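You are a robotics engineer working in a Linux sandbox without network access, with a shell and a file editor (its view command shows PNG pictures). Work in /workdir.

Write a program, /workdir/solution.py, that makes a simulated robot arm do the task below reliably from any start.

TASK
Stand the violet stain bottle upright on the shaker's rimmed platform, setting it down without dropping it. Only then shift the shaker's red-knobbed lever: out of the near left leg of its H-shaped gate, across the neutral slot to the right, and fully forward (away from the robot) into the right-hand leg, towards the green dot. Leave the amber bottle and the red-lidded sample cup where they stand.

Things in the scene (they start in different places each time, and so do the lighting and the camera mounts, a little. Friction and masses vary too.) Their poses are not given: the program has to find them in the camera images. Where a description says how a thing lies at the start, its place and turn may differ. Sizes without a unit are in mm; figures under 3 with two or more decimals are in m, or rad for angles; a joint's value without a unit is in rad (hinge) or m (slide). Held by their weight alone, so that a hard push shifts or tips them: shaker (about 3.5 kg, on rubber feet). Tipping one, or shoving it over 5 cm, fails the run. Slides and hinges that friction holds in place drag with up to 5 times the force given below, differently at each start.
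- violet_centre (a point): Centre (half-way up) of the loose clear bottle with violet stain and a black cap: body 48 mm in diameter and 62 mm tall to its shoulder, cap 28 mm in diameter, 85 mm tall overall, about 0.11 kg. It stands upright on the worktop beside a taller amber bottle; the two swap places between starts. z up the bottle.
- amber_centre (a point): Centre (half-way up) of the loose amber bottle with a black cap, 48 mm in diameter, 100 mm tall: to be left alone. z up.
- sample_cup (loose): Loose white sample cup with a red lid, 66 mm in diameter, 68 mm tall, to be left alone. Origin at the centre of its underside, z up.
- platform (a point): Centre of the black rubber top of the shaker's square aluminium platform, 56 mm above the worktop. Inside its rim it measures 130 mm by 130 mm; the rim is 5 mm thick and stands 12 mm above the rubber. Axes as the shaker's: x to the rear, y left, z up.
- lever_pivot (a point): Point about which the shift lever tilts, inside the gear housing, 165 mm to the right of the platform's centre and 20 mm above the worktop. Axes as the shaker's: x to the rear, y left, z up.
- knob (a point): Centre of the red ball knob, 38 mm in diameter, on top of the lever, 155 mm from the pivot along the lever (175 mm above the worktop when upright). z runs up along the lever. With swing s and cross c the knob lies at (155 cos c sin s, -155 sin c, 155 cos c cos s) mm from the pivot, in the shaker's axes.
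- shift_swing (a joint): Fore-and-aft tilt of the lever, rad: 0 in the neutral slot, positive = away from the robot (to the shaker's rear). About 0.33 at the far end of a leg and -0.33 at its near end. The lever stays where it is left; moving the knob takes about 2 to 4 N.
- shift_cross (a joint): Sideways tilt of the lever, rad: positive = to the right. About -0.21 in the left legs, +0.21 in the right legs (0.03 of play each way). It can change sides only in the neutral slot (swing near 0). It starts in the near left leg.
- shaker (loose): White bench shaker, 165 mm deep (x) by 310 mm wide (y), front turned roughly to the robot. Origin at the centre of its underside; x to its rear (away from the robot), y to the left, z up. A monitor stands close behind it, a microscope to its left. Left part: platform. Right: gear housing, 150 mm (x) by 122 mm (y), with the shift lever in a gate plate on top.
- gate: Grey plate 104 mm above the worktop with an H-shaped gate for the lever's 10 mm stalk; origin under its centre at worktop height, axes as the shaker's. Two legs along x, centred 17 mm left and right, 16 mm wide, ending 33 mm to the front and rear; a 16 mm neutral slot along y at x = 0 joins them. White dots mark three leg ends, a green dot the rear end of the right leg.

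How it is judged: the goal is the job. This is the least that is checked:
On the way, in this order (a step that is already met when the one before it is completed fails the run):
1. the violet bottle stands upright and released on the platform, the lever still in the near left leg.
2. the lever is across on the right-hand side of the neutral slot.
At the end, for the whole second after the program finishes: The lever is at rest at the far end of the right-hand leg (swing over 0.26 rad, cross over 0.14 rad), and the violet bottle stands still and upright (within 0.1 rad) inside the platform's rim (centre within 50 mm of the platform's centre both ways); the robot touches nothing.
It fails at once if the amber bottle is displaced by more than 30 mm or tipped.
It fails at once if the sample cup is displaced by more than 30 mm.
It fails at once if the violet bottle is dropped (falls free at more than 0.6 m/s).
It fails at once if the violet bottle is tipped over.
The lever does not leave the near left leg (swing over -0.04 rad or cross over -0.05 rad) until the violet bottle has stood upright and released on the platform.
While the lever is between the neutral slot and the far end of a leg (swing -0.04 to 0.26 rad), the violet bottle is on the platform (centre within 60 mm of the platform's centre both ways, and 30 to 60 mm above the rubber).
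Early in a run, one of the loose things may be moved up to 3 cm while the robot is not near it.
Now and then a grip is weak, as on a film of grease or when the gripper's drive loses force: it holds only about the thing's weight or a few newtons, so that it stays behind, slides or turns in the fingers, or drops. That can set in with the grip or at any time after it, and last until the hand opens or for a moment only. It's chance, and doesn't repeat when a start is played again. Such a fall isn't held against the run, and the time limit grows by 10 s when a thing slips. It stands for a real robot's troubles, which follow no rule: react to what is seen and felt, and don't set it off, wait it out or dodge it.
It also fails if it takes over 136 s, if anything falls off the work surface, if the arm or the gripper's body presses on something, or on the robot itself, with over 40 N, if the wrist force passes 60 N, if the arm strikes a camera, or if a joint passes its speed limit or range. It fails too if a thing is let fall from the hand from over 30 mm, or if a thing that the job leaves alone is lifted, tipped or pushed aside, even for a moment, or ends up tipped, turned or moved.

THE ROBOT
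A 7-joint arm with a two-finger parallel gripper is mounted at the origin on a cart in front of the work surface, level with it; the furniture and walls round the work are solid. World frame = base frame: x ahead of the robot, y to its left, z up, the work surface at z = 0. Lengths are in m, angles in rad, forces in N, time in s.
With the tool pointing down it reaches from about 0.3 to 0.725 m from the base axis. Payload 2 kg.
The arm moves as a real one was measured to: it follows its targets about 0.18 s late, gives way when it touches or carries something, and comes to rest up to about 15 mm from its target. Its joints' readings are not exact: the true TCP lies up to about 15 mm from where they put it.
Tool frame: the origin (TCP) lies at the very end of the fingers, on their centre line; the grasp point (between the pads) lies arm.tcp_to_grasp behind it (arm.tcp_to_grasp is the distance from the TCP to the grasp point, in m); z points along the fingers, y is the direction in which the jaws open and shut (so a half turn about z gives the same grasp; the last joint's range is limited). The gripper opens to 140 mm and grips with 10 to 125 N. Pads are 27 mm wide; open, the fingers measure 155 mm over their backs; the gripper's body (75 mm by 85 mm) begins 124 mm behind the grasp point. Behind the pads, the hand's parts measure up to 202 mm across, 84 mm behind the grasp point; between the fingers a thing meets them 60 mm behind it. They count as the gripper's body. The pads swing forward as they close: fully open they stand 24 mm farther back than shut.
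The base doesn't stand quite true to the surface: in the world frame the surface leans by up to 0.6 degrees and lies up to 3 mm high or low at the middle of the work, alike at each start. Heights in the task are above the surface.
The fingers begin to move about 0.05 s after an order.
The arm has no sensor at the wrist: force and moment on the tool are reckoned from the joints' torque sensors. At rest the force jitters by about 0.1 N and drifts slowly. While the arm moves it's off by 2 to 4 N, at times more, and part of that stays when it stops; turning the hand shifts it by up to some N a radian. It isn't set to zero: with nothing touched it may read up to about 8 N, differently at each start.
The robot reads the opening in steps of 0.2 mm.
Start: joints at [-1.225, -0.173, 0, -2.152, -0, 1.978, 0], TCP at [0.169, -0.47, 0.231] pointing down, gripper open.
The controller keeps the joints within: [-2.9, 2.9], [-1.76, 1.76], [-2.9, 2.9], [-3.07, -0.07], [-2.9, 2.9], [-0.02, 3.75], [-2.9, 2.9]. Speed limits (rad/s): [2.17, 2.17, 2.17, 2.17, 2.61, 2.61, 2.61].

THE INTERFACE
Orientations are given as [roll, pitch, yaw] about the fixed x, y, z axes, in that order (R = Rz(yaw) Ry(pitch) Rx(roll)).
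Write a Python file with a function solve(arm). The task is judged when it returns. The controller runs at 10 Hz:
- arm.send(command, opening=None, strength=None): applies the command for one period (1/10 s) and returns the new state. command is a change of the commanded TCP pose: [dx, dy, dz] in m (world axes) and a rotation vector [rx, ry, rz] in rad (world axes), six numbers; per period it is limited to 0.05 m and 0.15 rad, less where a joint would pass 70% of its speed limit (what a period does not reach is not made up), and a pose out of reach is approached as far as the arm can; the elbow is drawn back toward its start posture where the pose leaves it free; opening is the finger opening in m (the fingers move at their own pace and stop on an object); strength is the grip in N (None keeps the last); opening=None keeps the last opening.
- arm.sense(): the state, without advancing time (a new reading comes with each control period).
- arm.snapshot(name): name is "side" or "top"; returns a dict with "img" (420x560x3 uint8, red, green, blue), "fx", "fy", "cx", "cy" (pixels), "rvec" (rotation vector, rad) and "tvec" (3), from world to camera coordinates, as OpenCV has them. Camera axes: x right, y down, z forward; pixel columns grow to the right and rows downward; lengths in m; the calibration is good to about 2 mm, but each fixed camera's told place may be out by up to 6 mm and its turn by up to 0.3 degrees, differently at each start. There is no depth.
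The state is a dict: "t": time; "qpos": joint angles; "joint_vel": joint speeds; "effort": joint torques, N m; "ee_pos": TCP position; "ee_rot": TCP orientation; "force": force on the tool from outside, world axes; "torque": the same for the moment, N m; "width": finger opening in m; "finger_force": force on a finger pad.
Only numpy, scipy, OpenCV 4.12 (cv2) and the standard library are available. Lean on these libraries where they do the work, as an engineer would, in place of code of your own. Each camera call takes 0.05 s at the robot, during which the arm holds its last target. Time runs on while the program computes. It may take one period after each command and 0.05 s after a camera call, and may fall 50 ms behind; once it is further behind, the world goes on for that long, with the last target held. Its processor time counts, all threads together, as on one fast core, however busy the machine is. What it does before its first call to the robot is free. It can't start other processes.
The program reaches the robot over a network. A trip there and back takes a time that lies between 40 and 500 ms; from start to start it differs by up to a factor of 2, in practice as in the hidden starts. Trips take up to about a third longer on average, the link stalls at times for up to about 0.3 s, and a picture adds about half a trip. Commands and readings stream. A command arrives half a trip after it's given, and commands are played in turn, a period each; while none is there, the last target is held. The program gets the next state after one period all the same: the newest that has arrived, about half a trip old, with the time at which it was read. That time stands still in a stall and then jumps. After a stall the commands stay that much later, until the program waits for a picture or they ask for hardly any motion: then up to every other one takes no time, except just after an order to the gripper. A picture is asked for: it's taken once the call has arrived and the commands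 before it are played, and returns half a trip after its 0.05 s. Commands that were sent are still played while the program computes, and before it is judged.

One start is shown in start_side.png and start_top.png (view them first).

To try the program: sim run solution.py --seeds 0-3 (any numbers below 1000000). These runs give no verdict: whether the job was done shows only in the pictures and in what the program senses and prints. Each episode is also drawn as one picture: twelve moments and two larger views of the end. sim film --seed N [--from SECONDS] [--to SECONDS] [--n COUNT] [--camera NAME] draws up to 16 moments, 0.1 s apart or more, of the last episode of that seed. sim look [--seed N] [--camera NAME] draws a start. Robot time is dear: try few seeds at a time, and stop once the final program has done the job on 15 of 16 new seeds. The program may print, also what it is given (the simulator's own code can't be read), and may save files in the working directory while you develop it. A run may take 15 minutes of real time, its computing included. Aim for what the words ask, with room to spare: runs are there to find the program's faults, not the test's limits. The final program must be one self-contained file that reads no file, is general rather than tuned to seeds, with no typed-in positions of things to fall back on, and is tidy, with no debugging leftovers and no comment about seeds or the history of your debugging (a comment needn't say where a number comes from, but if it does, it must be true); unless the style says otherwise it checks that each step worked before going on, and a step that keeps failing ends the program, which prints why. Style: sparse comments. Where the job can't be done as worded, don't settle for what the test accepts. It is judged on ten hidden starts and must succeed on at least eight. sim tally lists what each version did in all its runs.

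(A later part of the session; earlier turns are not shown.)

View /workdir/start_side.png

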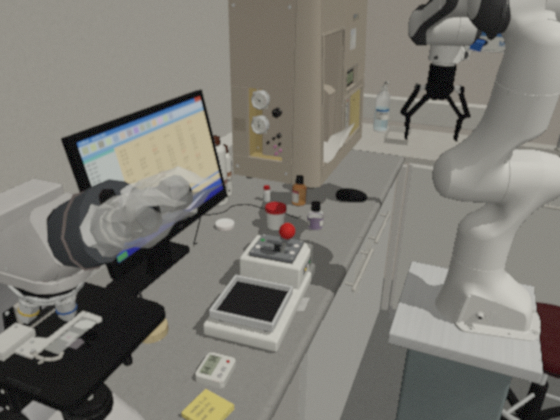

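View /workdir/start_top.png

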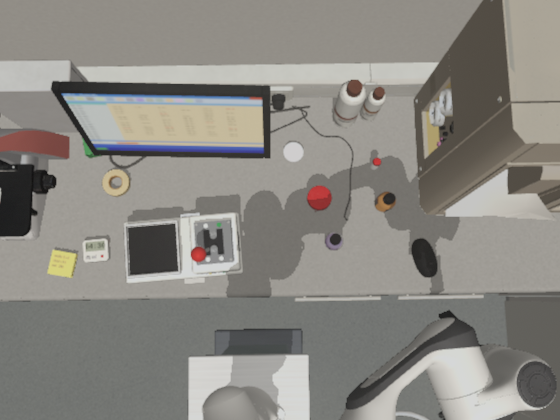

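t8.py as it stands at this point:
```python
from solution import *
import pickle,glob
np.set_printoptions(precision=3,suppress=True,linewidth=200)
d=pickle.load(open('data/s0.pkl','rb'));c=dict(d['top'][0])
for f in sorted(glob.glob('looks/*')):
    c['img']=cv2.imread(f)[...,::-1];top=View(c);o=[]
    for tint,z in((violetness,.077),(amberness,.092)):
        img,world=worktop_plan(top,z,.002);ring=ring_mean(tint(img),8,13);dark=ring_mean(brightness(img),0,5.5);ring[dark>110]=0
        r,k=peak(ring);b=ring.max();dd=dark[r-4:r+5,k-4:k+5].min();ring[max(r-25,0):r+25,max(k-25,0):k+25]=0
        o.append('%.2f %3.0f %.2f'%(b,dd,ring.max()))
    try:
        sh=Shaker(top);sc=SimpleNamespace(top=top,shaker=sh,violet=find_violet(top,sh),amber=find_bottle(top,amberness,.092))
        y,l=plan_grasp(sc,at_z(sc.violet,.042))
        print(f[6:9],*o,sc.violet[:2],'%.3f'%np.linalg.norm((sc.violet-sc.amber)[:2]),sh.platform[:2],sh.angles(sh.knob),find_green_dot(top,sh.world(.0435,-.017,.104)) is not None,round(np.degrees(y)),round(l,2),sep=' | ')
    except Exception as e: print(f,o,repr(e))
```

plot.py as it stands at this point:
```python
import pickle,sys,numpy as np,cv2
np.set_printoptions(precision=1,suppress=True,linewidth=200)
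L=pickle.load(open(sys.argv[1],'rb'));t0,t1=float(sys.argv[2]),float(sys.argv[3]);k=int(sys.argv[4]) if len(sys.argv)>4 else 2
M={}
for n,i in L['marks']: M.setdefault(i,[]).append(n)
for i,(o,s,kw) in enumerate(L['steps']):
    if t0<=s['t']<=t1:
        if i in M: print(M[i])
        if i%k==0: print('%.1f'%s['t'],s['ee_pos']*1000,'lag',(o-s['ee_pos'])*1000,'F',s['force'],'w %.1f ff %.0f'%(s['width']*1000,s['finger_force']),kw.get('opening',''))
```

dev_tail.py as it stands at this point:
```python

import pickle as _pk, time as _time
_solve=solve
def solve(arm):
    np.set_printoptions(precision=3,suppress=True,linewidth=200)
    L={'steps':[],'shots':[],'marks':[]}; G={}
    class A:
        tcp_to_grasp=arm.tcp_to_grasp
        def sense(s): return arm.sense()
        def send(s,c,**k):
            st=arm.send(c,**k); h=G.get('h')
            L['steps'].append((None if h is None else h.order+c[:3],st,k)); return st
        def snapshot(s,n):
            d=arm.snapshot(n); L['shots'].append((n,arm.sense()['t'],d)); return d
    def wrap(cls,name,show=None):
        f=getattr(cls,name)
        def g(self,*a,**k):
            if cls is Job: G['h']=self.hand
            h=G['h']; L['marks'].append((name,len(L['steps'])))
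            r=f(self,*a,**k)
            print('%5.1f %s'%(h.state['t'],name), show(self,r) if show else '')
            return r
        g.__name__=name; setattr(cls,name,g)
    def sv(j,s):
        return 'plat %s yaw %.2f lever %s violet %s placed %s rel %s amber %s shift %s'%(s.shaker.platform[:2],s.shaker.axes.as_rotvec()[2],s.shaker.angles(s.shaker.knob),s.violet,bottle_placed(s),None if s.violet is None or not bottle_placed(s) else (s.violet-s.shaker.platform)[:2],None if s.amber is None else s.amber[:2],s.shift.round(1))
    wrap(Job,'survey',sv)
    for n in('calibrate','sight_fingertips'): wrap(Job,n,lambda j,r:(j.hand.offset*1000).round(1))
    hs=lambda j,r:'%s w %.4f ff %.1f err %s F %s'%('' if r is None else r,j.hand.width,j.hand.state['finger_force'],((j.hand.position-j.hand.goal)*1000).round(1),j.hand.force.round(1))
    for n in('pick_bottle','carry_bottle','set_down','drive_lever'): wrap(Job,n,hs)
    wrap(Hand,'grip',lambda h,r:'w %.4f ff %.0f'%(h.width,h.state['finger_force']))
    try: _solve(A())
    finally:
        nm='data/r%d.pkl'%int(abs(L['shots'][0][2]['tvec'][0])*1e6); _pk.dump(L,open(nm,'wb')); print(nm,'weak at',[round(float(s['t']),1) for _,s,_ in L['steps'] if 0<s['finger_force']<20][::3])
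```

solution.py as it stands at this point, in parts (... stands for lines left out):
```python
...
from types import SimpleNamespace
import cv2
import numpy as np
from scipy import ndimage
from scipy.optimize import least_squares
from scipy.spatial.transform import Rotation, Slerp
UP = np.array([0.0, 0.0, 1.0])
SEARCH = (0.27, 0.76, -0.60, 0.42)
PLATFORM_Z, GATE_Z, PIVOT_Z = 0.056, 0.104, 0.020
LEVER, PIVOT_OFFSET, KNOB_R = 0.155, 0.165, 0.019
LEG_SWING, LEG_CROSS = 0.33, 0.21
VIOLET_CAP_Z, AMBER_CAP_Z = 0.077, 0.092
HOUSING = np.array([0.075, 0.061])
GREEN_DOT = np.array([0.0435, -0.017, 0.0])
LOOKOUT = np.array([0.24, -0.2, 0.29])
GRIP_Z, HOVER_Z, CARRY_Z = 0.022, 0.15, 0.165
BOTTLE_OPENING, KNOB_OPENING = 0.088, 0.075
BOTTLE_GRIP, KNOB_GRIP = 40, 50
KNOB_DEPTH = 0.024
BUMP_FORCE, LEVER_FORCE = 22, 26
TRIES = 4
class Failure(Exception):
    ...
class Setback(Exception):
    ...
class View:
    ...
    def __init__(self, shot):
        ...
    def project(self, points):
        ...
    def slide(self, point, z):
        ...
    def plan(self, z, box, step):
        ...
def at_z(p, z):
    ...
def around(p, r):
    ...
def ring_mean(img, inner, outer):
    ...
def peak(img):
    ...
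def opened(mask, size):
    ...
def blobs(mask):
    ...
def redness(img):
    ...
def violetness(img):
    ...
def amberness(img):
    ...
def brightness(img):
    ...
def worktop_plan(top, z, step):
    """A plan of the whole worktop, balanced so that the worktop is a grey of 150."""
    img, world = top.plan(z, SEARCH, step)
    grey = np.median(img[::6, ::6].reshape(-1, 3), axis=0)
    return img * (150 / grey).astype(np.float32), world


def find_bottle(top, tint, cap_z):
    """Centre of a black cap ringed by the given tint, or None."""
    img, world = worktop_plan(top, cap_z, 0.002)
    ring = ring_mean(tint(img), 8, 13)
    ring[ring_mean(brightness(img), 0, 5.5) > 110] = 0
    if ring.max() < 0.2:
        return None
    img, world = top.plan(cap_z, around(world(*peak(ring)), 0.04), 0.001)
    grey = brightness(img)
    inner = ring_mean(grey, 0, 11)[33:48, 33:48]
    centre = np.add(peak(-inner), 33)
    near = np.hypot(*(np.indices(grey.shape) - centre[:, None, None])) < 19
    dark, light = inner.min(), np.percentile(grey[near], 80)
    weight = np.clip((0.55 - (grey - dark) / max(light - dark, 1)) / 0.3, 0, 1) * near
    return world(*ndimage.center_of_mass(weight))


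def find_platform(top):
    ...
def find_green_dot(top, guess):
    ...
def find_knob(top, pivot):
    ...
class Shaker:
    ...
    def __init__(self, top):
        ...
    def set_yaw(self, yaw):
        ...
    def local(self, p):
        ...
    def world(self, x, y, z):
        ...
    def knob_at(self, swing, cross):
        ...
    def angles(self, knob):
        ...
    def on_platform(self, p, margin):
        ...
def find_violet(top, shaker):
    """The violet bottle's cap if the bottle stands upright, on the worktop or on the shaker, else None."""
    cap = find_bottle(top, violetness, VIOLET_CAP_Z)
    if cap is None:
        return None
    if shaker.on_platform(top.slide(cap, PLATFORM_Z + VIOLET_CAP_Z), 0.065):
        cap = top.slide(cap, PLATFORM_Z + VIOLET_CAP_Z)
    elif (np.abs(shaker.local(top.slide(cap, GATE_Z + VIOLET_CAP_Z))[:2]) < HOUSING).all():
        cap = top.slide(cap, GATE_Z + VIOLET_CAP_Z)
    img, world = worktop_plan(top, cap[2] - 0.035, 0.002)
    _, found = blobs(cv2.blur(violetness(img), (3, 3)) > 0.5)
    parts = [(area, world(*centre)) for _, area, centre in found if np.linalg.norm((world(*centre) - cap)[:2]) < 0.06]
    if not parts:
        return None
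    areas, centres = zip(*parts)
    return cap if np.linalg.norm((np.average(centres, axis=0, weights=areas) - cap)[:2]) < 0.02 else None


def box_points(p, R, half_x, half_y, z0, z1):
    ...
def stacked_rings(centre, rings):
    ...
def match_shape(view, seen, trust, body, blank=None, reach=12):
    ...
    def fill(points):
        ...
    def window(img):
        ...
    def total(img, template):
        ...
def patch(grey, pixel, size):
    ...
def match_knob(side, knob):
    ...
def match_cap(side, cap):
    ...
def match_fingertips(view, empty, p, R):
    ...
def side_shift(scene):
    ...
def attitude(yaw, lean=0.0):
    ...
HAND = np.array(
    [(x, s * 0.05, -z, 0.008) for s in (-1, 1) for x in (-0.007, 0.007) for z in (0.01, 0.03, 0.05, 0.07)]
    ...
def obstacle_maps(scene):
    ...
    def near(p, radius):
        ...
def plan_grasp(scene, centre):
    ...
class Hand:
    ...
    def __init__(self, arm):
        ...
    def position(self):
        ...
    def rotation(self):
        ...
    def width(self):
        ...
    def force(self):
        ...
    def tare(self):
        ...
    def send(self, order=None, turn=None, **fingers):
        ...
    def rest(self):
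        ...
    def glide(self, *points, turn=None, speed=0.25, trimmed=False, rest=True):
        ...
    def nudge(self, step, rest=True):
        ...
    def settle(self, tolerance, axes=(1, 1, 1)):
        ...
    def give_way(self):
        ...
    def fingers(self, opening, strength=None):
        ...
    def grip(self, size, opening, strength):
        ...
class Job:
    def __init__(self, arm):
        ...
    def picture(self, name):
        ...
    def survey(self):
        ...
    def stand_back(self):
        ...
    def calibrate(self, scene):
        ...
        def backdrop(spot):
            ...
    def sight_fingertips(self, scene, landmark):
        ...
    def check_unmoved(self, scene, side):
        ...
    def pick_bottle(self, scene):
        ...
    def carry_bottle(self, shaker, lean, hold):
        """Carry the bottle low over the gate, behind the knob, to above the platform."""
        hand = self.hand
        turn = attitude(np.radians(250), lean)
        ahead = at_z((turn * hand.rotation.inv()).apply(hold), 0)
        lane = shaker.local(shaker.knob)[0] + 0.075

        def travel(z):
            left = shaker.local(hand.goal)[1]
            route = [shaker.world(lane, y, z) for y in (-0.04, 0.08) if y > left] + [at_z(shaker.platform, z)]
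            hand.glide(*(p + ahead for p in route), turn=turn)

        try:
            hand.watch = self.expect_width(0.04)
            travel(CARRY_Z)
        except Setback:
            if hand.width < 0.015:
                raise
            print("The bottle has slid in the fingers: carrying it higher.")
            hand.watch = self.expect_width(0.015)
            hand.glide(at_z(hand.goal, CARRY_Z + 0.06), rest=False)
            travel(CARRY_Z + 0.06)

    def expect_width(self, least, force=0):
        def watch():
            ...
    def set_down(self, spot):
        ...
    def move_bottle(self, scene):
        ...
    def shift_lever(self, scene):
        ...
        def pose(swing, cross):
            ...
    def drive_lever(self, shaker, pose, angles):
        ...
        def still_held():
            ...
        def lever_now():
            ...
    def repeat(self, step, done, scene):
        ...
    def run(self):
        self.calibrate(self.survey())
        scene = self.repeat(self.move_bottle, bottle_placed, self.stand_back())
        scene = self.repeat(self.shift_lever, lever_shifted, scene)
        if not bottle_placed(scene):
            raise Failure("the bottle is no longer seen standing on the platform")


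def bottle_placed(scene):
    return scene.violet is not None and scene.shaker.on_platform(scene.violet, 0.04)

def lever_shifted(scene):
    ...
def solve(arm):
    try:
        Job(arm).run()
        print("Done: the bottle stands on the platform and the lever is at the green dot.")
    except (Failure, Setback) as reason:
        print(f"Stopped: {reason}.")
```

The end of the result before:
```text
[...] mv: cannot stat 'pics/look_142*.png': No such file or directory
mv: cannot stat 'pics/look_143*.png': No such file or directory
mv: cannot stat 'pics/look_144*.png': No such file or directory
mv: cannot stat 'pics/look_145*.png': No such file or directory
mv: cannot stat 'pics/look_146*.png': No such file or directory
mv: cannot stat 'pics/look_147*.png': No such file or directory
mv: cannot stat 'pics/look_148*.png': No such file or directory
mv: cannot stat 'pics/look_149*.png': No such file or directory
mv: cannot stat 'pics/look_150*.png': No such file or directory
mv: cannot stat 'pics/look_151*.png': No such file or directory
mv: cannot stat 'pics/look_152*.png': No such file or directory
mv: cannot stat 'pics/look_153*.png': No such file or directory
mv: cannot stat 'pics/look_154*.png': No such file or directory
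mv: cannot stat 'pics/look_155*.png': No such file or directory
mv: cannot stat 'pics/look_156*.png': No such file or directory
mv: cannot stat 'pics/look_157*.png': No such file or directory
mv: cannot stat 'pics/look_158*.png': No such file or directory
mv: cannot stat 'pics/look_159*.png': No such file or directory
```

```bash
cd /workdir; s=100; for f in $(ls pics/look_* | sort -t_ -k2 -n | tail -60); do mv $f looks/$s.png; s=$((s+1)); done; ls pics | grep look; python3 t8.py
```

```text
look_1.png
look_2.png
look_3.png
100 | 0.35  64 0.12 | 0.44  62 0.01 | [ 0.416 -0.256] | 0.179 | [0.533 0.099] | [-0.16  -0.206] | True | 220 | 0.0
101 | 0.46  32 0.14 | 0.57  37 0.05 | [ 0.566 -0.339] | 0.171 | [0.464 0.19 ] | [-0.245 -0.235] | True | 320 | 0.0
102 | 0.48  54 0.14 | 0.58  56 0.03 | [ 0.517 -0.372] | 0.136 | [0.545 0.201] | [-0.299 -0.234] | True | 210 | 0.0
103 | 0.49  32 0.11 | 0.53  35 0.05 | [ 0.366 -0.264] | 0.180 | [0.434 0.045] | [-0.294 -0.204] | True | 190 | 0.0
104 | 0.51  38 0.10 | 0.58  36 0.07 | [ 0.506 -0.169] | 0.182 | [0.538 0.131] | [-0.278 -0.23 ] | True | 180 | 0.0
105 | 0.47  32 0.15 | 0.60  38 0.05 | [ 0.618 -0.363] | 0.210 | [0.572 0.184] | [-0.227 -0.206] | True | 310 | 0.0
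106 | 0.55  27 0.10 | 0.56  26 0.07 | [ 0.409 -0.152] | 0.226 | [0.521 0.232] | [-0.258 -0.21 ] | True | 220 | 0.0
107 | 0.50  30 0.11 | 0.58  35 0.04 | [ 0.535 -0.407] | 0.193 | [0.511 0.135] | [-0.173 -0.233] | True | 180 | 0.14
108 | 0.50  33 0.13 | 0.63  36 0.06 | [ 0.463 -0.382] | 0.136 | [0.518 0.124] | [-0.225 -0.227] | True | 190 | 0.0
109 | 0.49  36 0.14 | 0.53  33 0.08 | [ 0.472 -0.313] | 0.082 | [0.524 0.188] | [-0.285 -0.2  ] | True | 220 | 0.0
110 | 0.54  37 0.08 | 0.56  34 0.05 | [ 0.46  -0.181] | 0.196 | [0.5   0.103] | [-0.18  -0.213] | True | 180 | 0.0
111 | 0.52  36 0.16 | 0.61  37 0.02 | [ 0.371 -0.386] | 0.155 | [0.479 0.189] | [-0.237 -0.214] | True | 220 | 0.0
112 | 0.55  36 0.14 | 0.57  34 0.03 | [ 0.39  -0.276] | 0.173 | [0.485 0.079] | [-0.257 -0.24 ] | True | 220 | 0.0
113 | 0.48  51 0.15 | 0.52  54 0.06 | [ 0.476 -0.364] | 0.157 | [0.57  0.085] | [-0.293 -0.197] | True | 180 | 0.0
114 | 0.50  32 0.14 | 0.52  33 0.05 | [ 0.429 -0.366] | 0.159 | [0.516 0.013] | [-0.192 -0.215] | True | 200 | 0.0
115 | 0.51  36 0.13 | 0.52  48 0.04 | [ 0.426 -0.332] | 0.074 | [0.44  0.216] | [-0.25  -0.221] | True | 230 | 0.0
116 | 0.42  83 0.12 | 0.50  57 0.03 | [ 0.481 -0.38 ] | 0.147 | [0.496 0.17 ] | [-0.217 -0.211] | True | 230 | 0.21
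117 | 0.51  39 0.13 | 0.62  28 0.03 | [ 0.441 -0.293] | 0.131 | [0.514 0.153] | [-0.298 -0.249] | True | 220 | 0.0
118 | 0.47  33 0.14 | 0.60  35 0.04 | [ 0.579 -0.351] | 0.203 | [0.524 0.119] | [-0.184 -0.214] | True | 330 | 0.0
119 | 0.54  39 0.12 | 0.54  36 0.08 | [ 0.416 -0.147] | 0.232 | [0.466 0.275] | [-0.291 -0.216] | True | 220 | 0.0
120 | 0.53  38 0.14 | 0.51  32 0.07 | [ 0.41  -0.167] | 0.266 | [0.537 0.065] | [-0.292 -0.209] | True | 270 | 0.0
121 | 0.46  58 0.12 | 0.51  57 0.06 | [ 0.582 -0.309] | 0.168 | [0.48  0.182] | [-0.25  -0.194] | True | 280 | 0.0
122 | 0.48  67 0.12 | 0.46  64 0.02 | [ 0.471 -0.248] | 0.134 | [0.519 0.102] | [-0.228 -0.205] | True | 220 | 0.0
123 | 0.38  40 0.06 | 0.63  42 0.07 | [ 0.591 -0.32 ] | 0.197 | [0.586 0.084] | [-0.286 -0.205] | True | 260 | 0.0
124 | 0.51  39 0.11 | 0.53  36 0.03 | [ 0.493 -0.143] | 0.191 | [0.514 0.157] | [-0.267 -0.242] | True | 190 | 0.0
125 | 0.39  60 0.13 | 0.48  64 0.00 | [ 0.496 -0.397] | 0.123 | [0.517 0.132] | [-0.316 -0.243] | True | 180 | 0.0
126 | 0.51  35 0.14 | 0.55  34 0.05 | [ 0.516 -0.184] | 0.173 | [0.532 0.193] | [-0.187 -0.175] | True | 220 | 0.0
127 | 0.54  50 0.13 | 0.54  49 0.07 | [ 0.375 -0.346] | 0.181 | [0.494 0.199] | [-0.237 -0.221] | True | 220 | 0.0
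128 | 0.48  38 0.17 | 0.55  34 0.05 | [ 0.449 -0.306] | 0.193 | [0.479 0.14 ] | [-0.184 -0.205] | True | 220 | 0.0
129 | 0.51  33 0.16 | 0.59  36 0.06 | [ 0.539 -0.382] | 0.201 | [0.455 0.151] | [-0.23 -0.18] | True | 160 | 0.14
130 | 0.47  34 0.16 | 0.52  28 0.12 | [ 0.419 -0.309] | 0.215 | [0.487 0.059] | [-0.261 -0.205] | True | 220 | 0.0
131 | 0.54  36 0.14 | 0.52  32 0.04 | [ 0.448 -0.172] | 0.211 | [0.511 0.22 ] | [-0.305 -0.217] | True | 220 | 0.0
132 | 0.46  27 0.15 | 0.57  28 0.04 | [ 0.443 -0.282] | 0.131 | [0.504 0.201] | [-0.231 -0.215] | True | 220 | 0.0
133 | 0.47  31 0.16 | 0.56  37 0.02 | [ 0.54  -0.396] | 0.146 | [0.45  0.197] | [-0.203 -0.232] | True | 180 | 0.21
134 | 0.46  62 0.14 | 0.57  33 0.02 | [ 0.416 -0.24 ] | 0.168 | [0.49  0.216] | [-0.294 -0.242] | True | 220 | 0.0
135 | 0.50  48 0.09 | 0.52  42 0.03 | [ 0.409 -0.185] | 0.263 | [0.529 0.126] | [-0.264 -0.226] | True | 250 | 0.0
136 | 0.46  33 0.12 | 0.47  60 0.05 | [ 0.606 -0.364] | 0.211 | [0.584 0.118] | [-0.183 -0.237] | True | 150 | 0.07
137 | 0.52  36 0.14 | 0.55  33 0.03 | [ 0.441 -0.175] | 0.191 | [0.552 0.157] | [-0.186 -0.207] | True | 210 | 0.0
138 | 0.46  64 0.13 | 0.48  67 0.04 | [ 0.484 -0.394] | 0.155 | [0.482 0.22 ] | [-0.173 -0.219] | True | 160 | 0.14
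139 | 0.50  35 0.13 | 0.56  36 0.02 | [ 0.501 -0.394] | 0.150 | [0.52 0.11] | [-0.2   -0.232] | True | 170 | 0.14
140 | 0.54  37 0.13 | 0.59  33 0.06 | [ 0.484 -0.28 ] | 0.139 | [0.532 0.136] | [-0.246 -0.195] | True | 220 | 0.0
141 | 0.50  36 0.13 | 0.66  36 0.08 | [ 0.438 -0.289] | 0.082 | [0.461 0.197] | [-0.167 -0.214] | True | 220 | 0.0
142 | 0.46  57 0.12 | 0.49  51 0.02 | [ 0.516 -0.132] | 0.225 | [0.444 0.151] | [-0.185 -0.208] | True | 190 | 0.0
143 | 0.45  53 0.13 | 0.56  56 0.02 | [ 0.56  -0.356] | 0.187 | [0.481 0.27 ] | [-0.253 -0.223] | True | 170 | 0.0
144 | 0.45  58 0.14 | 0.50  59 0.03 | [ 0.545 -0.36 ] | 0.138 | [0.549 0.149] | [-0.254 -0.225] | True | 170 | 0.07
145 | 0.50  32 0.14 | 0.59  35 0.05 | [ 0.468 -0.314] | 0.124 | [0.593 0.076] | [-0.218 -0.219] | True | 220 | 0.0
146 | 0.45  44 0.15 | 0.55  49 0.04 | [ 0.533 -0.371] | 0.133 | [0.493 0.069] | [-0.248 -0.237] | True | 170 | 0.0
147 | 0.48  36 0.15 | 0.52  31 0.03 | [ 0.486 -0.176] | 0.170 | [0.485 0.143] | [-0.256 -0.213] | True | 210 | 0.0
148 | 0.50  34 0.10 | 0.62  40 0.03 | [ 0.527 -0.362] | 0.179 | [0.503 0.202] | [-0.3   -0.236] | True | 200 | 0.0
149 | 0.49  36 0.13 | 0.57  35 0.06 | [ 0.507 -0.304] | 0.122 | [0.459 0.197] | [-0.262 -0.23 ] | True | 220 | 0.0
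150 | 0.51  35 0.12 | 0.54  33 0.06 | [ 0.412 -0.333] | 0.114 | [0.55  0.158] | [-0.271 -0.22 ] | True | 220 | 0.0
151 | 0.23  66 0.13 | 0.55  61 0.01 | [ 0.468 -0.201] | 0.172 | [0.485 0.249] | [-0.288 -0.247] | True | 220 | 0.0
152 | 0.52  36 0.17 | 0.54  33 0.02 | [ 0.397 -0.316] | 0.169 | [0.491 0.114] | [-0.207 -0.212] | True | 220 | 0.0
153 | 0.47  52 0.12 | 0.54  51 0.05 | [ 0.483 -0.318] | 0.135 | [0.495 0.219] | [-0.269 -0.215] | True | 220 | 0.0
154 | 0.50  37 0.14 | 0.61  40 0.04 | [ 0.475 -0.311] | 0.104 | [0.542 0.23 ] | [-0.191 -0.2  ] | True | 220 | 0.0
155 | 0.47  30 0.15 | 0.33  36 0.05 | [ 0.492 -0.35 ] | 0.195 | [0.456 0.235] | [-0.185 -0.204] | True | 200 | 0.0
156 | 0.51  39 0.08 | 0.62  37 0.02 | [ 0.576 -0.328] | 0.180 | [0.546 0.075] | [-0.253 -0.237] | True | 270 | 0.0
157 | 0.49  33 0.14 | 0.57  36 0.09 | [ 0.533 -0.337] | 0.163 | [0.505 0.129] | [-0.23 -0.2 ] | True | 180 | 0.0
158 | 0.49  55 0.10 | 0.52  60 0.04 | [ 0.438 -0.269] | 0.076 | [0.483 0.208] | [-0.287 -0.24 ] | True | 220 | 0.0
159 | 0.46  36 0.10 | 0.53  36 0.01 | [ 0.5   -0.357] | 0.079 | [0.459 0.197] | [-0.201 -0.259] | True | 210 | 0.0
```

```bash
cd /workdir; python3 - <<'E'
from solution import *
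import pickle
d=pickle.load(open('data/s0.pkl','rb'));c=dict(d['top'][0]);r=[]
for s in(151,100,123,116):
    c['img']=cv2.imread(f'looks/{s}.png')[...,::-1];top=View(c);v=find_bottle(top,violetness,.077)
    img,w=worktop_plan(top,.077,.002);i,j=int((v[0]-.27)/.002),int((v[1]+.6)/.002);p=img[i-25:i+25,j-25:j+25]
    print(s,np.median(top.plan(.077,SEARCH,.004)[0].reshape(-1,3),0),p[15,25].round(),p[25,35].round(),p[18,32].round(),p[3,3].round())
    u=top.project(v).astype(int)
    r.append(np.vstack([cv2.resize(x.clip(0,255).astype(np.uint8),(300,300),interpolation=0) for x in(c['img'][u[1]-40:u[1]+40,u[0]-40:u[0]+40,::-1],p[...,::-1],np.dstack([violetness(p)*255]*3))]))
cv2.imwrite('m.png',np.hstack(r))
E
```

View /workdir/m.png

```text
151 [152.71289 150.53711 146.94092] [155. 152. 172.] [129. 124. 143.] [148. 144. 162.] [152. 158. 156.]
100 [161.75   157.     149.3125] [105. 100. 111.] [117. 113. 130.] [115. 110. 125.] [150. 150. 150.]
123 [141.54199 136.46484 132.06055] [108. 102. 117.] [131. 129. 144.] [130. 127. 139.] [116. 118. 115.]
116 [160.70996 157.28125 150.35547] [124. 119. 132.] [117. 112. 128.] [121. 116. 134.] [112. 112. 111.]
```

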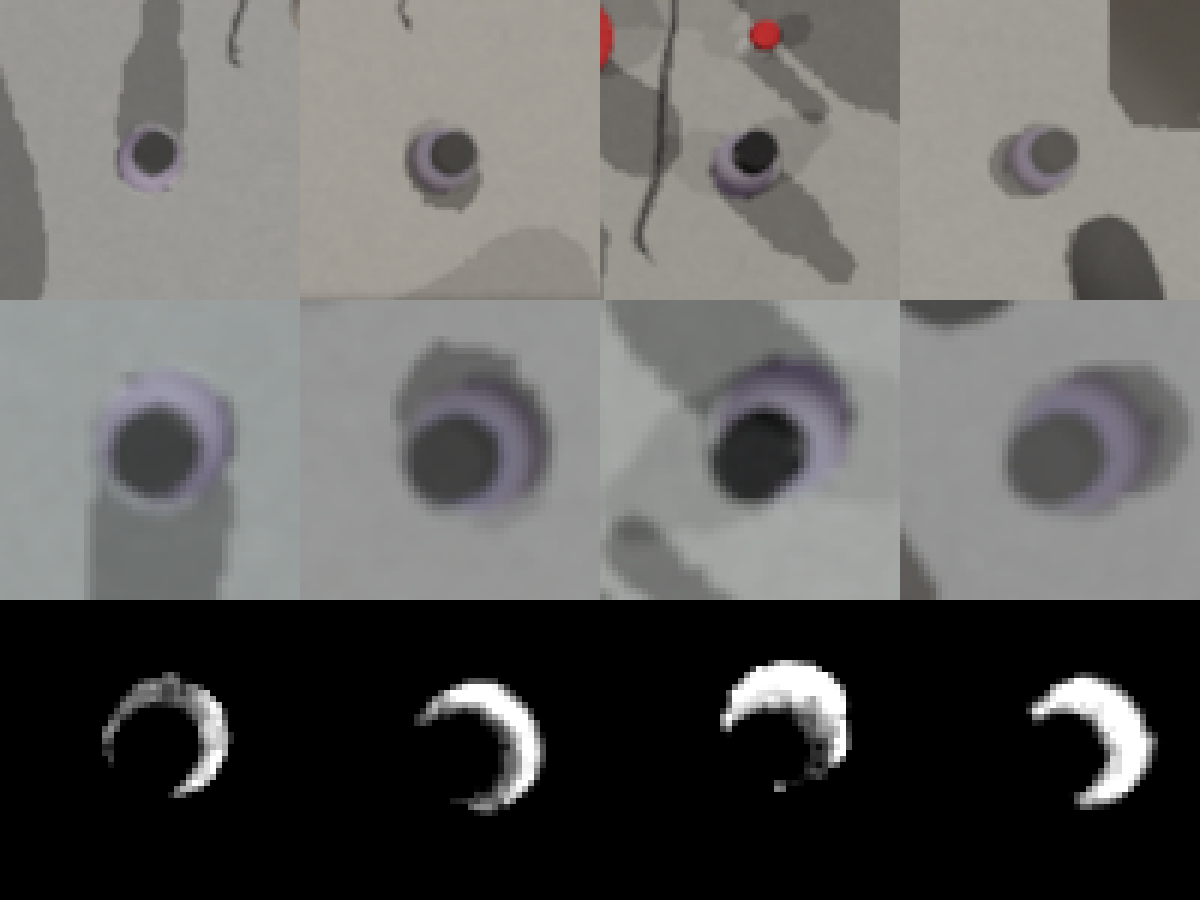

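```bash
cd /workdir; python3 - <<'E'
exec(open('edit.py').read())
rep('''    grey = np.median(img[::6, ::6].reshape(-1, 3), axis=0)
''','''    sample = img[::6, ::6].reshape(-1, 3) + 1
    grey = np.median(sample[:, 1]) * np.median(sample / sample[:, 1:2], axis=0)
''')
rep('''        lane = shaker.local(shaker.knob)[0] + 0.075
''','''        # Behind the knob there is the monitor, if the shaker stands far back.
        lane = shaker.local(shaker.knob)[0] + (0.075 if shaker.knob[0] < 0.515 else -0.075)
''')
rep("over the gate, behind the knob, to","over the gear housing, past the knob, to")
save()
open('soltmp.py','w').write(s.replace("    return cap if np.linalg","    print('D %.3f'%np.linalg.norm((np.average(centres, axis=0, weights=areas) - cap)[:2]))\n    return cap if np.linalg"))
E
sed 's/from solution/from soltmp/' t8.py > t8b.py; sed 's/from solution/from soltmp/' t7.py > t7b.py; python3 t8b.py > o8.txt; python3 t7b.py > o7.txt 2>/dev/null
grep -h '^D' o7.txt o8.txt | sort | uniq -c; grep -v '^D' o8.txt | sort -t'|' -k2 | head -4;  grep -v '^D' o8.txt | sort -t'|' -k3 | head -2; grep -v '^D' o8.txt | awk '{print $5}' | sort | tail -2; grep -v '^D' o7.txt | sort -t'|' -k2 | head -3; grep -c -e None -e Error -e Fail -e Setb o7.txt o8.txt
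```

```text
      1 D 0.005
      2 D 0.006
      3 D 0.007
     20 D 0.008
     27 D 0.009
     28 D 0.010
     12 D 0.011
      2 D 0.012
      1 D 0.013
      1 D 0.014
      1 D 0.016
100 | 0.37  64 0.12 | 0.44  62 0.01 | [ 0.416 -0.256] | 0.179 | [0.533 0.099] | [-0.161 -0.205] | True | 220 | 0.0
125 | 0.40  60 0.13 | 0.49  64 0.00 | [ 0.496 -0.397] | 0.123 | [0.517 0.132] | [-0.316 -0.243] | True | 180 | 0.0
116 | 0.43  82 0.12 | 0.51  57 0.03 | [ 0.481 -0.38 ] | 0.147 | [0.496 0.17 ] | [-0.217 -0.212] | True | 180 | 0.07
146 | 0.45  43 0.15 | 0.55  48 0.04 | [ 0.533 -0.371] | 0.133 | [0.493 0.069] | [-0.248 -0.237] | True | 170 | 0.0
155 | 0.47  30 0.14 | 0.33  35 0.05 | [ 0.492 -0.35 ] | 0.195 | [0.456 0.235] | [-0.185 -0.204] | True | 200 | 0.0
100 | 0.37  64 0.12 | 0.44  62 0.01 | [ 0.416 -0.256] | 0.179 | [0.533 0.099] | [-0.161 -0.205] | True | 220 | 0.0
0.17
0.17
s8.pkl           | 0.348 dark  34 next 0.153 | 0.531 dark  32 next 0.002 | [ 0.399 -0.302  0.077] | [0.469 0.211] | [-0.287 -0.212]
s7.pkl           | 0.440 dark  30 next 0.162 | 0.599 dark  34 next 0.052 | [ 0.577 -0.361  0.077] | [0.548 0.211] | [-0.295 -0.206]
r85142.pkl       | 0.446 dark  71 next 0.151 | 0.479 dark  74 next 0.062 | [ 0.397 -0.342  0.077] | [0.554 0.202] | [-0.22 -0.22]
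o7.txt:0
o8.txt:0
```

```bash
cd /workdir; python3 - <<'E'
exec(open('edit.py').read())
rep("- cap)[:2]) < 0.02 else None","- cap)[:2]) < 0.026 else None")
rep("ring.max() < 0.2:","ring.max() < 0.22:")
rep('''            raise Failure("the bottle is no longer seen standing on the platform")
''','''            raise Failure("the bottle is no longer seen standing on the platform")
        swing, cross = scene.shaker.angles(scene.shaker.knob)
        off_centre = 1000 * np.linalg.norm((scene.violet - scene.shaker.platform)[:2])
        print(f"Done: the bottle stands {off_centre:.0f} mm from the platform's centre; "
              f"the lever is at swing {swing:.2f}, cross {cross:.2f}.")
''')
rep('''        print("Done: the bottle stands on the platform and the lever is at the green dot.")
''','')
save()
d=open('dev_tail.py').read()
d=d.replace("            st=arm.send(c,**k); h=G.get('h')","""            m=[n for n,i in L['marks']]; age=lambda n:len(L['steps'])-[i for q,i in L['marks'] if q==n][0]
            fake=None
            if m.count('grip')==1 and 'z0' not in G and arm.sense()['finger_force']>30 and c[2]>1e-4: G['z0']=G['h'].order[2]; G['a']=1
            if G.get('a')==1:
                k=dict(opening=.054)
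                if G['h'].order[2]>G['z0']+.043: G['a']=2; k=dict(opening=0.); G['n']=0
            if G.get('a') in(1,2):
                fake=.045
                if G['a']==2:
                    G['n']+=1
                    if (G['n']>7 if MODE==0 else 'carry_bottle' in m and age('carry_bottle')>12): G['a']=3
            if m.count('drive_lever')==1 and m[-1]=='drive_lever':
                a=age('drive_lever')-(0 if MODE==0 else 90)
                if 0<=a<12: k=dict(opening=.043)
                if a==12: k=dict(opening=0.)
                if 0<=a<20: fake=.035
            st=arm.send(c,**k); h=G.get('h')
            if fake: st=dict(st,width=fake,finger_force=45.)""")
for m in(0,1): open(f'inj{m}.py','w').write(s+f'\nMODE={m}\n'+d)
E
sim run inj0.py --seeds 30 | cut -c1-200; sim run inj1.py --seeds 31 | cut -c1-200
```

```text
seed 30: ran (122.02 s, 0.37 s of it while the program computed)
  peaks (forces smoothed over 0.04 s; joint_speed as a share of its limit): {'wrist_N': 13.8, 'joint_speed': 0.32}
  printed:
      1.6 survey plat [0.44  0.238] yaw 0.05 lever [-0.228 -0.242] violet [ 0.512 -0.153  0.077] placed False rel None amber [ 0.539 -0.349] shift [-4.9  0.5]
      7.8 calibrate [-10.2   3.3  -1.3]
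     12.9 survey plat [0.421 0.259] yaw 0.04 lever [-0.227 -0.24 ] violet [ 0.512 -0.153  0.077] placed False rel None amber [ 0.539 -0.349] shift [-4.9  0.4]
     17.1 sight_fingertips [-8.9  3.8  3.2]
     24.2 grip w 0.0453 ff 40
     24.2 pick_bottle (np.float64(0.0), array([ 0.001, -0.001,  0.025])) w 0.0453 ff 39.6 err [ 0.9 -0.9  2.7] F [-2.  -1.   2.2]
    move_bottle: the bottle slipped
     33.0 survey plat [0.421 0.259] yaw 0.04 lever [-0.227 -0.239] violet [ 0.512 -0.148  0.077] placed False rel None amber [ 0.539 -0.349] shift [-4.9  0.4]
     37.1 sight_fingertips [-8.9  3.8  3.2]
     44.0 grip w 0.0455 ff 40
     44.0 pick_bottle (np.float64(0.0), array([ 0.001, -0.001,  0.025])) w 0.0455 ff 39.7 err [ 0.9 -0.6  2.6] F [ 0.6 -0.   2.6]
     50.3 carry_bottle  w 0.0455 ff 39.6 err [-2.4 -7.2 -3.1] F [ 1.  -2.9 -1.9]
     57.3 set_down  w 0.0799 ff 0.0 err [  1.    3.3 -27.3] F [ 0.  -0.7 -0.2]
     64.2 survey plat [0.421 0.259] yaw 0.04 lever [-0.227 -0.239] violet [0.421 0.252 0.133] placed True rel [-0.    -0.006] amber [ 0.539 -0.349] shift [-5.  -0.1]
     68.7 sight_fingertips [-13.4   2.1  -3.4]
     74.2 grip w 0.0351 ff 49
    shift_lever: the knob is slipping
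     85.2 survey plat [0.421 0.259] yaw 0.04 lever [-0.227 -0.238] violet [0.421 0.253 0.133] placed True rel [-0.    -0.006] amber [ 0.539 -0.349] shift [-5.  -0.2]
     90.0 sight_fingertips [-13.4   2.1  -4. ]
     95.4 grip w 0.0351 ff 49
    111.1 drive_lever  w 0.0351 ff 50.5 err [ 87.7 -52.   -5.5] F [-9.1  2.4 10.1]
    120.2 survey plat [0.421 0.259] yaw 0.04 lever [0.315 0.19 ] violet [0.421 0.252 0.133] placed True rel [-0.    -0.007] amber [ 0.539 -0.349] shift [-4.9  0.3]
    Done: the bottle stands 7 mm from the platform's centre; the lever is at swing 0.32, cross 0.19.
    data/r79152.pkl weak at [25.8, 78.1]
seed 30 drawn, picture: /workdir/pics/film_31_30.png
1 run
seed 31: ran (101.71 s, 0.06 s of it while the program computed)
  peaks (forces smoothed over 0.04 s; joint_speed as a share of its limit): {'wrist_N': 16.37, 'joint_speed': 0.32}
  printed:
      1.6 survey plat [0.483 0.055] yaw -0.01 lever [-0.244 -0.2  ] violet [ 0.499 -0.323  0.077] placed False rel None amber [ 0.419 -0.278] shift [ 4.5 -0.2]
      7.7 calibrate [ 3.2  8.1 -3.9]
     13.1 survey plat [0.493 0.071] yaw -0.01 lever [-0.246 -0.199] violet [ 0.499 -0.323  0.077] placed False rel None amber [ 0.419 -0.278] shift [3.9 0.1]
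     17.3 sight_fingertips [6.3 9.2 0.8]
     24.2 grip w 0.0453 ff 40
     24.2 pick_bottle (np.float64(0.0), array([ 0.   , -0.001,  0.025])) w 0.0453 ff 39.7 err [ 0.3 -0.8  2.8] F [-0.1  1.4  2. ]
    The bottle has slid in the fingers: carrying it higher.
     31.3 carry_bottle  w 0.0316 ff 34.2 err [ 7.  -3.3 -3.3] F [-1.2  1.8 -1.2]
     38.4 set_down  w 0.0799 ff 0.0 err [  2.4   3.2 -29.9] F [2.3 0.  1.8]
     44.7 survey plat [0.493 0.071] yaw -0.01 lever [-0.246 -0.199] violet [0.502 0.062 0.133] placed True rel [ 0.009 -0.009] amber [ 0.419 -0.278] shift [ 4.2 -0.3]
     48.4 sight_fingertips [ 0.8  7.1 -4.4]
     53.9 grip w 0.0351 ff 49
    shift_lever: the knob is slipping
     73.9 survey plat [0.493 0.071] yaw -0.01 lever [-0.015  0.159] violet [0.502 0.062 0.133] placed True rel [ 0.009 -0.009] amber [ 0.419 -0.278] shift [ 4.2 -1. ]
     77.6 sight_fingertips [ 4.5  8.5 -5.9]
     83.1 grip w 0.0349 ff 49
     91.6 drive_lever  w 0.0349 ff 50.1 err [52.9 -4.4 -8.4] F [-7.7 -0.1  9. ]
     99.9 survey plat [0.493 0.071] yaw 0.00 lever [0.298 0.172] violet [0.502 0.062 0.133] placed True rel [ 0.009 -0.009] amber [ 0.419 -0.278] shift [4.4 1.9]
    Done: the bottle stands 13 mm from the platform's centre; the lever is at swing 0.30, cross 0.17.
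    data/r81679.pkl weak at [23.5]
seed 31 drawn, picture: /workdir/pics/film_32_31.png
1 run
```

```bash
cd /workdir; python3 plot.py data/r79152.pkl 24 30 2 | cut -c1-110;  python3 plot.py data/r81679.pkl 25 39 3 | cut -c1-110; python3 plot.py data/r81679.pkl 83 92 3 | cut -c1-110; sim film --seed 31 --from 25 --to 39 --n 12
```

```text
24.1 [ 521.6 -157.5   21.5] lag [-1.8 -3.6 -2.7] F [-1.7 -2.6  5.1] w 45.3 ff 40 
24.3 [ 521.6 -157.5   21.5] lag [-1.8 -3.6 -1.3] F [-1.9 -2.4  5. ] w 45.0 ff 45 0.054
24.5 [ 521.6 -157.5   21.5] lag [-1.8 -3.6  9.1] F [-1.9 -2.3  5.3] w 45.0 ff 45 0.054
24.7 [ 521.6 -157.5   21.5] lag [-1.8 -3.6 27.2] F [-1.8 -2.5  5.1] w 45.0 ff 45 0.054
24.9 [ 521.5 -157.5   21.4] lag [-1.7 -3.5 50.2] F [-0.9 -2.6  3.7] w 45.0 ff 45 0.054
25.1 [ 521.5 -157.8   21.5] lag [-1.7 -3.3 75.1] F [-0.3 -2.9  3.2] w 45.0 ff 45 
25.3 [ 523.7 -158.4   27.7] lag [-3.9 -2.6 93.2] F [-0.7 -3.   1.7] w 45.0 ff 45 
25.5 [ 523.2 -158.3   46. ] lag [-3.4 -2.7 95.8] F [ 0.2 -1.  -0.1] w 45.0 ff 45 
25.7 [ 522.1 -158.2   69.3] lag [-2.3 -2.9 87.1] F [ 0.1 -1.3 -1. ] w 45.0 ff 45 
25.9 [ 523.3 -158.9   97.9] lag [-3.5 -2.1 62.5] F [ 0.4 -0.6  1.3] w 3.5 ff 0 
26.1 [ 522.8 -158.7  122.7] lag [-3.  -2.3 37.7] F [-1.7 -2.8  0.5] w 0.0 ff 0 
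26.3 [ 522.3 -158.6  140.9] lag [-2.5 -2.4 19.5] F [-0.  -2.4  1.8] w 0.0 ff 0 
26.5 [ 522.3 -158.7  153.1] lag [-2.5 -2.3  7.3] F [ 0.3 -1.4  1.1] w 0.0 ff 0 
26.7 [ 522.1 -158.7  155.7] lag [-2.3 -2.3  4.7] F [ 1.  -0.5  0.2] w 0.0 ff 0 
26.9 [ 521.9 -158.7  155.7] lag [-2.1 -2.4  8.4] F [ 0.9 -0.8  0.9] w 0.0 ff 0 
27.1 [ 521.9 -158.7  155.6] lag [-2.1 -2.4 30.9] F [ 0.8 -0.7  1. ] w 0.0 ff 0 
27.3 [ 521.9 -158.7  155.7] lag [-2.1 -2.4 58. ] F [ 0.9 -0.9  1. ] w 0.0 ff 0 
27.5 [ 521.8 -158.6  155.7] lag [-2.  -2.4 71.1] F [ 0.8 -0.8  0.7] w 0.0 ff 0 
27.7 [ 521.8 -158.6  160.8] lag [-12.4  -4.1  68.3] F [ 0.4 -1.9  0.4] w 0.0 ff 0 
27.9 [ 522.6 -158.8  185. ] lag [-40.7  -8.3  50.3] F [-0.6 -2.1  0.7] w 0.0 ff 0 
28.1 [ 522.6 -158.8  212.9] lag [-80.2 -14.5  31. ] F [ 0.7 -2.5  1.2] w 0.0 ff 0 
28.3 [ 520.9 -159.   224. ] lag [-124.6  -21.6   30.2] F [ 2.  -0.7  2.4] w 0.0 ff 0 
28.5 [ 513.7 -161.7  227.3] lag [-164.8  -26.3   37.4] F [ 1.6 -1.2  2.6] w 0.0 ff 0 
28.7 [ 488.6 -167.3  235.1] lag [-183.2  -27.6   39.2] F [ 0.5 -2.9  2. ] w 0.0 ff 0 
28.9 [ 448.1 -175.8  247.3] lag [-176.8  -24.5   34.6] F [-0.2 -2.7  0.1] w 0.0 ff 0 
29.1 [ 399.7 -184.9  260.3] lag [-148.   -18.5   25.9] F [ 1.  -1.1  1.7] w 0.0 ff 0 
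29.3 [ 350.8 -192.5  271.7] lag [-101.9  -11.3   15.1] F [-0.7 -2.3  1.7] w 0.0 ff 0 0.0
29.5 [ 309.3 -198.1  280.8] lag [-60.4  -5.7   6.1] F [ 0.8 -0.7  1.6] w 0.0 ff 0 
29.7 [ 276.  -201.7  287.6] lag [-27.1  -2.1  -0.8] F [-1.1 -1.4  3.4] w 0.0 ff 0 
29.9 [ 260.7 -202.6  290.3] lag [-11.7  -1.2  -3.5] F [-2.  -2.8  1.1] w 0.0 ff 0 
25.2 [ 494.2 -334.    28.4] lag [-3.9 -1.6 83. ] F [-1.6 -0.2  0. ] w 45.0 ff 45 
25.5 [ 494.  -334.    56.5] lag [-3.7 -1.6 87.6] F [-2.8 -1.6 -1.3] w 45.0 ff 45 
25.8 [ 492.6 -333.2   92.1] lag [-2.2 -2.4 70.6] F [-2.  -0.3 -3.4] w 45.0 ff 45 
26.1 [ 492.4 -333.2  128.2] lag [-2.1 -2.4 35.9] F [-3.2 -0.9 -0.3] w 45.0 ff 45 
26.4 [ 492.2 -333.2  152.3] lag [-1.8 -2.5 11.9] F [-3.6 -0.9 -0.4] w 45.0 ff 45 
26.7 [ 492.  -333.1  157.4] lag [-1.7 -2.5  6.8] F [-3.8 -0.2 -0.9] w 45.0 ff 45 
['carry_bottle']
27.0 [ 491.8 -333.   157.3] lag [-0.4  3.7  6.9] F [-3.7 -0.5 -1. ] w 45.0 ff 45 
27.3 [ 491.8 -333.   157.3] lag [ 4.7 33.6  6.9] F [-3.6 -0.4 -1.1] w 45.0 ff 45 
27.6 [ 492.8 -331.3  157.3] lag [12.1 80.6  6.9] F [-5.3 -1.3 -0.4] w 45.0 ff 45 
27.9 [ 502.9 -312.3  158.4] lag [ 12.4 122.5   5.7] F [-2.9 -3.5 -1.8] w 45.0 ff 45 
28.2 [ 513.6 -266.4  159.6] lag [  9.7 143.2   4.6] F [-4.  -1.2 -1.8] w 45.0 ff 45 
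28.5 [ 521.5 -205.3  160.7] lag [  2.1 104.6  19. ] F [-2.9 -0.8  0.2] w 34.2 ff 35 
28.8 [ 526.2 -161.4  164.5] lag [-2.6 60.7 55.3] F [ -6.1 -16.8  -1.8] w 32.6 ff 37 
29.1 [ 532.5 -124.6  172.9] lag [-8.8 34.7 51.3] F [-2.8 -0.3 -3.2] w 31.6 ff 34 
29.4 [ 525.8 -102.7  198.4] lag [-1.6 58.  25.8] F [-3.1 -0.4 -1.2] w 31.6 ff 34 
29.7 [ 524.2 -102.1  219.1] lag [-14.4 112.2   5.1] F [-4.5 -1.8 -0. ] w 31.6 ff 34 
30.0 [528.2 -66.9 218.6] lag [-36.5 118.5   5.6] F [-4.1 -3.  -0.3] w 31.6 ff 34 
30.3 [527.3  -8.4 219.1] lag [-39.8  69.9   5.1] F [-1.9 -1.3 -0.8] w 31.6 ff 34 
30.6 [508.   39.7 221. ] lag [-20.5  21.7   3.2] F [-3.6 -1.3 -1.2] w 31.6 ff 34 
30.9 [495.9  58.8 221.6] lag [-8.4  2.7  2.6] F [-4.5  0.  -0.6] w 31.6 ff 34 
31.2 [494.5  58.3 220.9] lag [-7.1  3.2  3.3] F [-4.2 -0.1 -1.2] w 31.6 ff 34 
['set_down']
31.5 [494.4  59.  221. ] lag [-6.9  2.5 -1. ] F [-4.4  0.3 -0.7] w 31.6 ff 34 
31.8 [494.1  59.9 221.1] lag [ -6.7   1.6 -18.6] F [-3.8  0.2 -0.2] w 31.6 ff 34 
32.1 [492.8  60.6 220. ] lag [ -5.4   0.9 -40.8] F [-3.1  0.8 -0.4] w 31.6 ff 34 
32.4 [488.7  60.6 209.3] lag [ -1.2   0.9 -50.6] F [-4.1 -1.3  0.3] w 31.6 ff 34 
32.7 [486.6  61.1 188.5] lag [  0.9   0.4 -38.5] F [-4.  -1.   0.6] w 31.6 ff 34 
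33.0 [486.3  62.  165.3] lag [  1.2  -0.5 -15.3] F [-6.3 -2.  -1. ] w 31.6 ff 34 
33.3 [486.1  62.7 151.9] lag [ 1.4 -1.2 -1.8] F [-4.6 -1.  -1.4] w 31.6 ff 34 
33.6 [486.2  63.1 150.7] lag [ 1.2 -1.6 -0.7] F [-4.8 -0.6 -1.4] w 31.6 ff 34 
33.9 [486.2  63.3 150.8] lag [ 1.2 -1.8 -6.7] F [-4.4 -0.3 -1.3] w 31.6 ff 34 
34.2 [486.2  63.6 150.8] lag [  1.2  -2.1 -12.8] F [-4.2  0.  -1.4] w 31.6 ff 34 
34.5 [486.2  63.8 148.2] lag [  1.3  -2.3 -16.2] F [-3.8  0.5  0.6] w 31.6 ff 34 
34.8 [486.   64.  141.5] lag [  1.5  -2.5 -15.5] F [-3.4 -0.8  1.2] w 31.6 ff 34 
35.1 [486.   64.3 135.4] lag [  1.4  -2.8 -15.4] F [-4.3 -0.9  0.1] w 31.6 ff 34 
35.4 [486.   64.5 129.5] lag [  1.4  -3.  -15.5] F [-4.7  0.1  0.7] w 31.6 ff 34 
35.7 [486.   64.6 123.5] lag [  1.4  -3.1 -15.5] F [-3.  -1.1  0.7] w 31.6 ff 34 
36.0 [487.5  64.2 122.8] lag [ -0.1  -2.7 -18.8] F [-5.  -1.3  3.7] w 31.6 ff 36 
36.3 [489.3  63.6 122.4] lag [ -1.8  -2.1 -18.4] F [-4.2 -1.1  6.9] w 31.6 ff 36 
36.6 [491.  63. 122.] lag [ -3.5  -1.5 -18. ] F [-5.1 -1.7  8.7] w 31.6 ff 37 
36.9 [491.1  63.  122. ] lag [-3.6 -1.5 -9.3] F [-4.8 -1.8  9. ] w 31.6 ff 37 
37.2 [491.1  63.  122. ] lag [-3.6 -1.5 -5. ] F [-4.9 -1.7  8.8] w 31.6 ff 37 0.0509882
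37.5 [491.1  63.  122. ] lag [-3.6 -1.5 -5. ] F [-4.8 -1.9  8.8] w 31.6 ff 37 0.08
37.8 [490.   64.5 120.4] lag [-2.6 -3.  -3.4] F [-2.7 -1.  -0.1] w 56.8 ff 0 
38.1 [489.8  64.8 120.1] lag [-2.4 -3.3 -3. ] F [-2.3 -0.9  0.4] w 79.9 ff 0 
38.4 [489.9  64.7 120.1] lag [-2.4 -3.2 -3.1] F [-2.4 -0.6  0.4] w 79.9 ff 0 
38.7 [489.9  64.7 120.1] lag [-2.4 -3.2 26. ] F [-2.5 -0.7  0.5] w 79.9 ff 0 
['drive_lever']
83.3 [ 486.6 -124.2  156.4] lag [ 2.7  2.  -4.4] F [-5.4 -0.6  3.6] w 34.9 ff 49 
83.6 [ 486.6 -124.2  156.4] lag [ 3.8 -1.4 -5. ] F [-5.3 -0.5  3.5] w 34.9 ff 49 
83.9 [ 486.8 -125.   156.3] lag [ 3.7 -0.6 -4.9] F [-5.5  0.5  3.3] w 34.9 ff 49 
84.2 [ 486.5 -127.1  155.8] lag [ 4.   1.5 -4.4] F [-5.   2.2  4.4] w 34.9 ff 49 
84.5 [ 486.5 -127.1  155.8] lag [ 6.5 -2.1 -5.1] F [-4.3  1.8  4.2] w 34.9 ff 49 
84.8 [ 486.5 -127.1  155.8] lag [ 6.5 -2.1 -5.1] F [-4.2  2.   4.1] w 34.9 ff 49 
85.1 [ 486.9 -127.2  155.8] lag [ 6.1 -2.  -5.1] F [-5.3  1.8  5.5] w 34.9 ff 49 
85.4 [ 487.  -127.5  155.7] lag [ 6.1 -1.8 -5. ] F [-6.1  2.1  5.2] w 34.9 ff 49 
85.7 [ 486.9 -127.5  155.7] lag [ 8.2 -5.1 -5.7] F [-5.8  2.1  5. ] w 34.9 ff 49 
86.0 [ 486.9 -127.5  155.7] lag [ 8.2 -5.  -5.7] F [-5.7  2.2  5. ] w 34.9 ff 49 
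86.3 [ 487.2 -128.3  155.6] lag [ 7.9 -4.3 -5.5] F [-6.7  2.5  4.9] w 34.9 ff 49 
86.6 [ 487.2 -128.5  155.5] lag [10.1 -2.8 -5.3] F [-7.1  2.6  5.2] w 34.9 ff 49 
86.9 [ 487.2 -128.6  155.5] lag [16.4  0.8 -5. ] F [-6.6  2.8  5.2] w 34.9 ff 49 
87.2 [ 487.3 -128.6  155.5] lag [23.7  2.8 -5.5] F [-7.2  2.8  4.8] w 34.9 ff 49 
87.5 [ 489.  -128.4  155.6] lag [30.7  2.5 -7. ] F [-10.5   0.6   4.7] w 34.9 ff 49 
87.8 [ 493.8 -128.2  155.5] lag [34.5  2.2 -8.9] F [-12.1  -2.1   6. ] w 34.9 ff 49 
88.1 [ 500.1 -128.4  155.1] lag [ 36.7   2.3 -10.9] F [-12.4  -1.2   6. ] w 34.9 ff 49 
88.4 [ 507.4 -127.8  154.4] lag [ 32.1   1.7 -11.2] F [-11.9  -1.4   6.3] w 34.9 ff 49 
88.7 [ 516.4 -127.3  153.1] lag [23.2  1.2 -9.8] F [-11.6  -0.8   7.9] w 34.9 ff 50 
89.0 [ 522.7 -127.6  151.7] lag [16.9  1.5 -8.4] F [-11.7  -2.7   7.5] w 34.9 ff 50 
89.3 [ 523.2 -127.6  151.6] lag [21.3  0.4 -9.9] F [-12.3  -2.2   7.5] w 34.9 ff 50 
89.6 [ 523.2 -127.6  151.6] lag [ 31.1  -1.9 -13.2] F [-12.3  -2.3   7.4] w 34.9 ff 50 
89.9 [ 524.1 -127.7  151.4] lag [ 30.2  -1.8 -13. ] F [-12.7  -1.    6.8] w 34.9 ff 50 
90.2 [ 535.3 -127.6  148.2] lag [19.  -1.9 -9.9] F [-10.1  -0.8   6.9] w 34.9 ff 50 
90.5 [ 538.3 -127.6  147.2] lag [16.  -1.9 -8.9] F [-9.8 -1.1  9.1] w 34.9 ff 50 
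90.8 [ 538.3 -127.6  147.2] lag [ 22.4  -2.  -11.2] F [-9.8 -0.9  9.1] w 34.9 ff 50 
91.1 [ 538.3 -127.6  147.2] lag [ 22.4  -2.  -11.3] F [-10.   -0.9   9. ] w 34.9 ff 50 
91.4 [ 538.9 -127.6  147. ] lag [ 21.8  -2.  -11. ] F [-12.2  -0.3  10.6] w 34.9 ff 50 
91.7 [ 538.8 -127.6  147. ] lag [17.5 -1.6 -8.8] F [-12.3  -0.2  10.2] w 34.9 ff 50 
92.0 [ 538.8 -127.6  147. ] lag [ 4.4 -0.4 -2.2] F [-12.3  -0.4  10.3] w 34.9 ff 50 
picture: /workdir/pics/part_0_31.png
```

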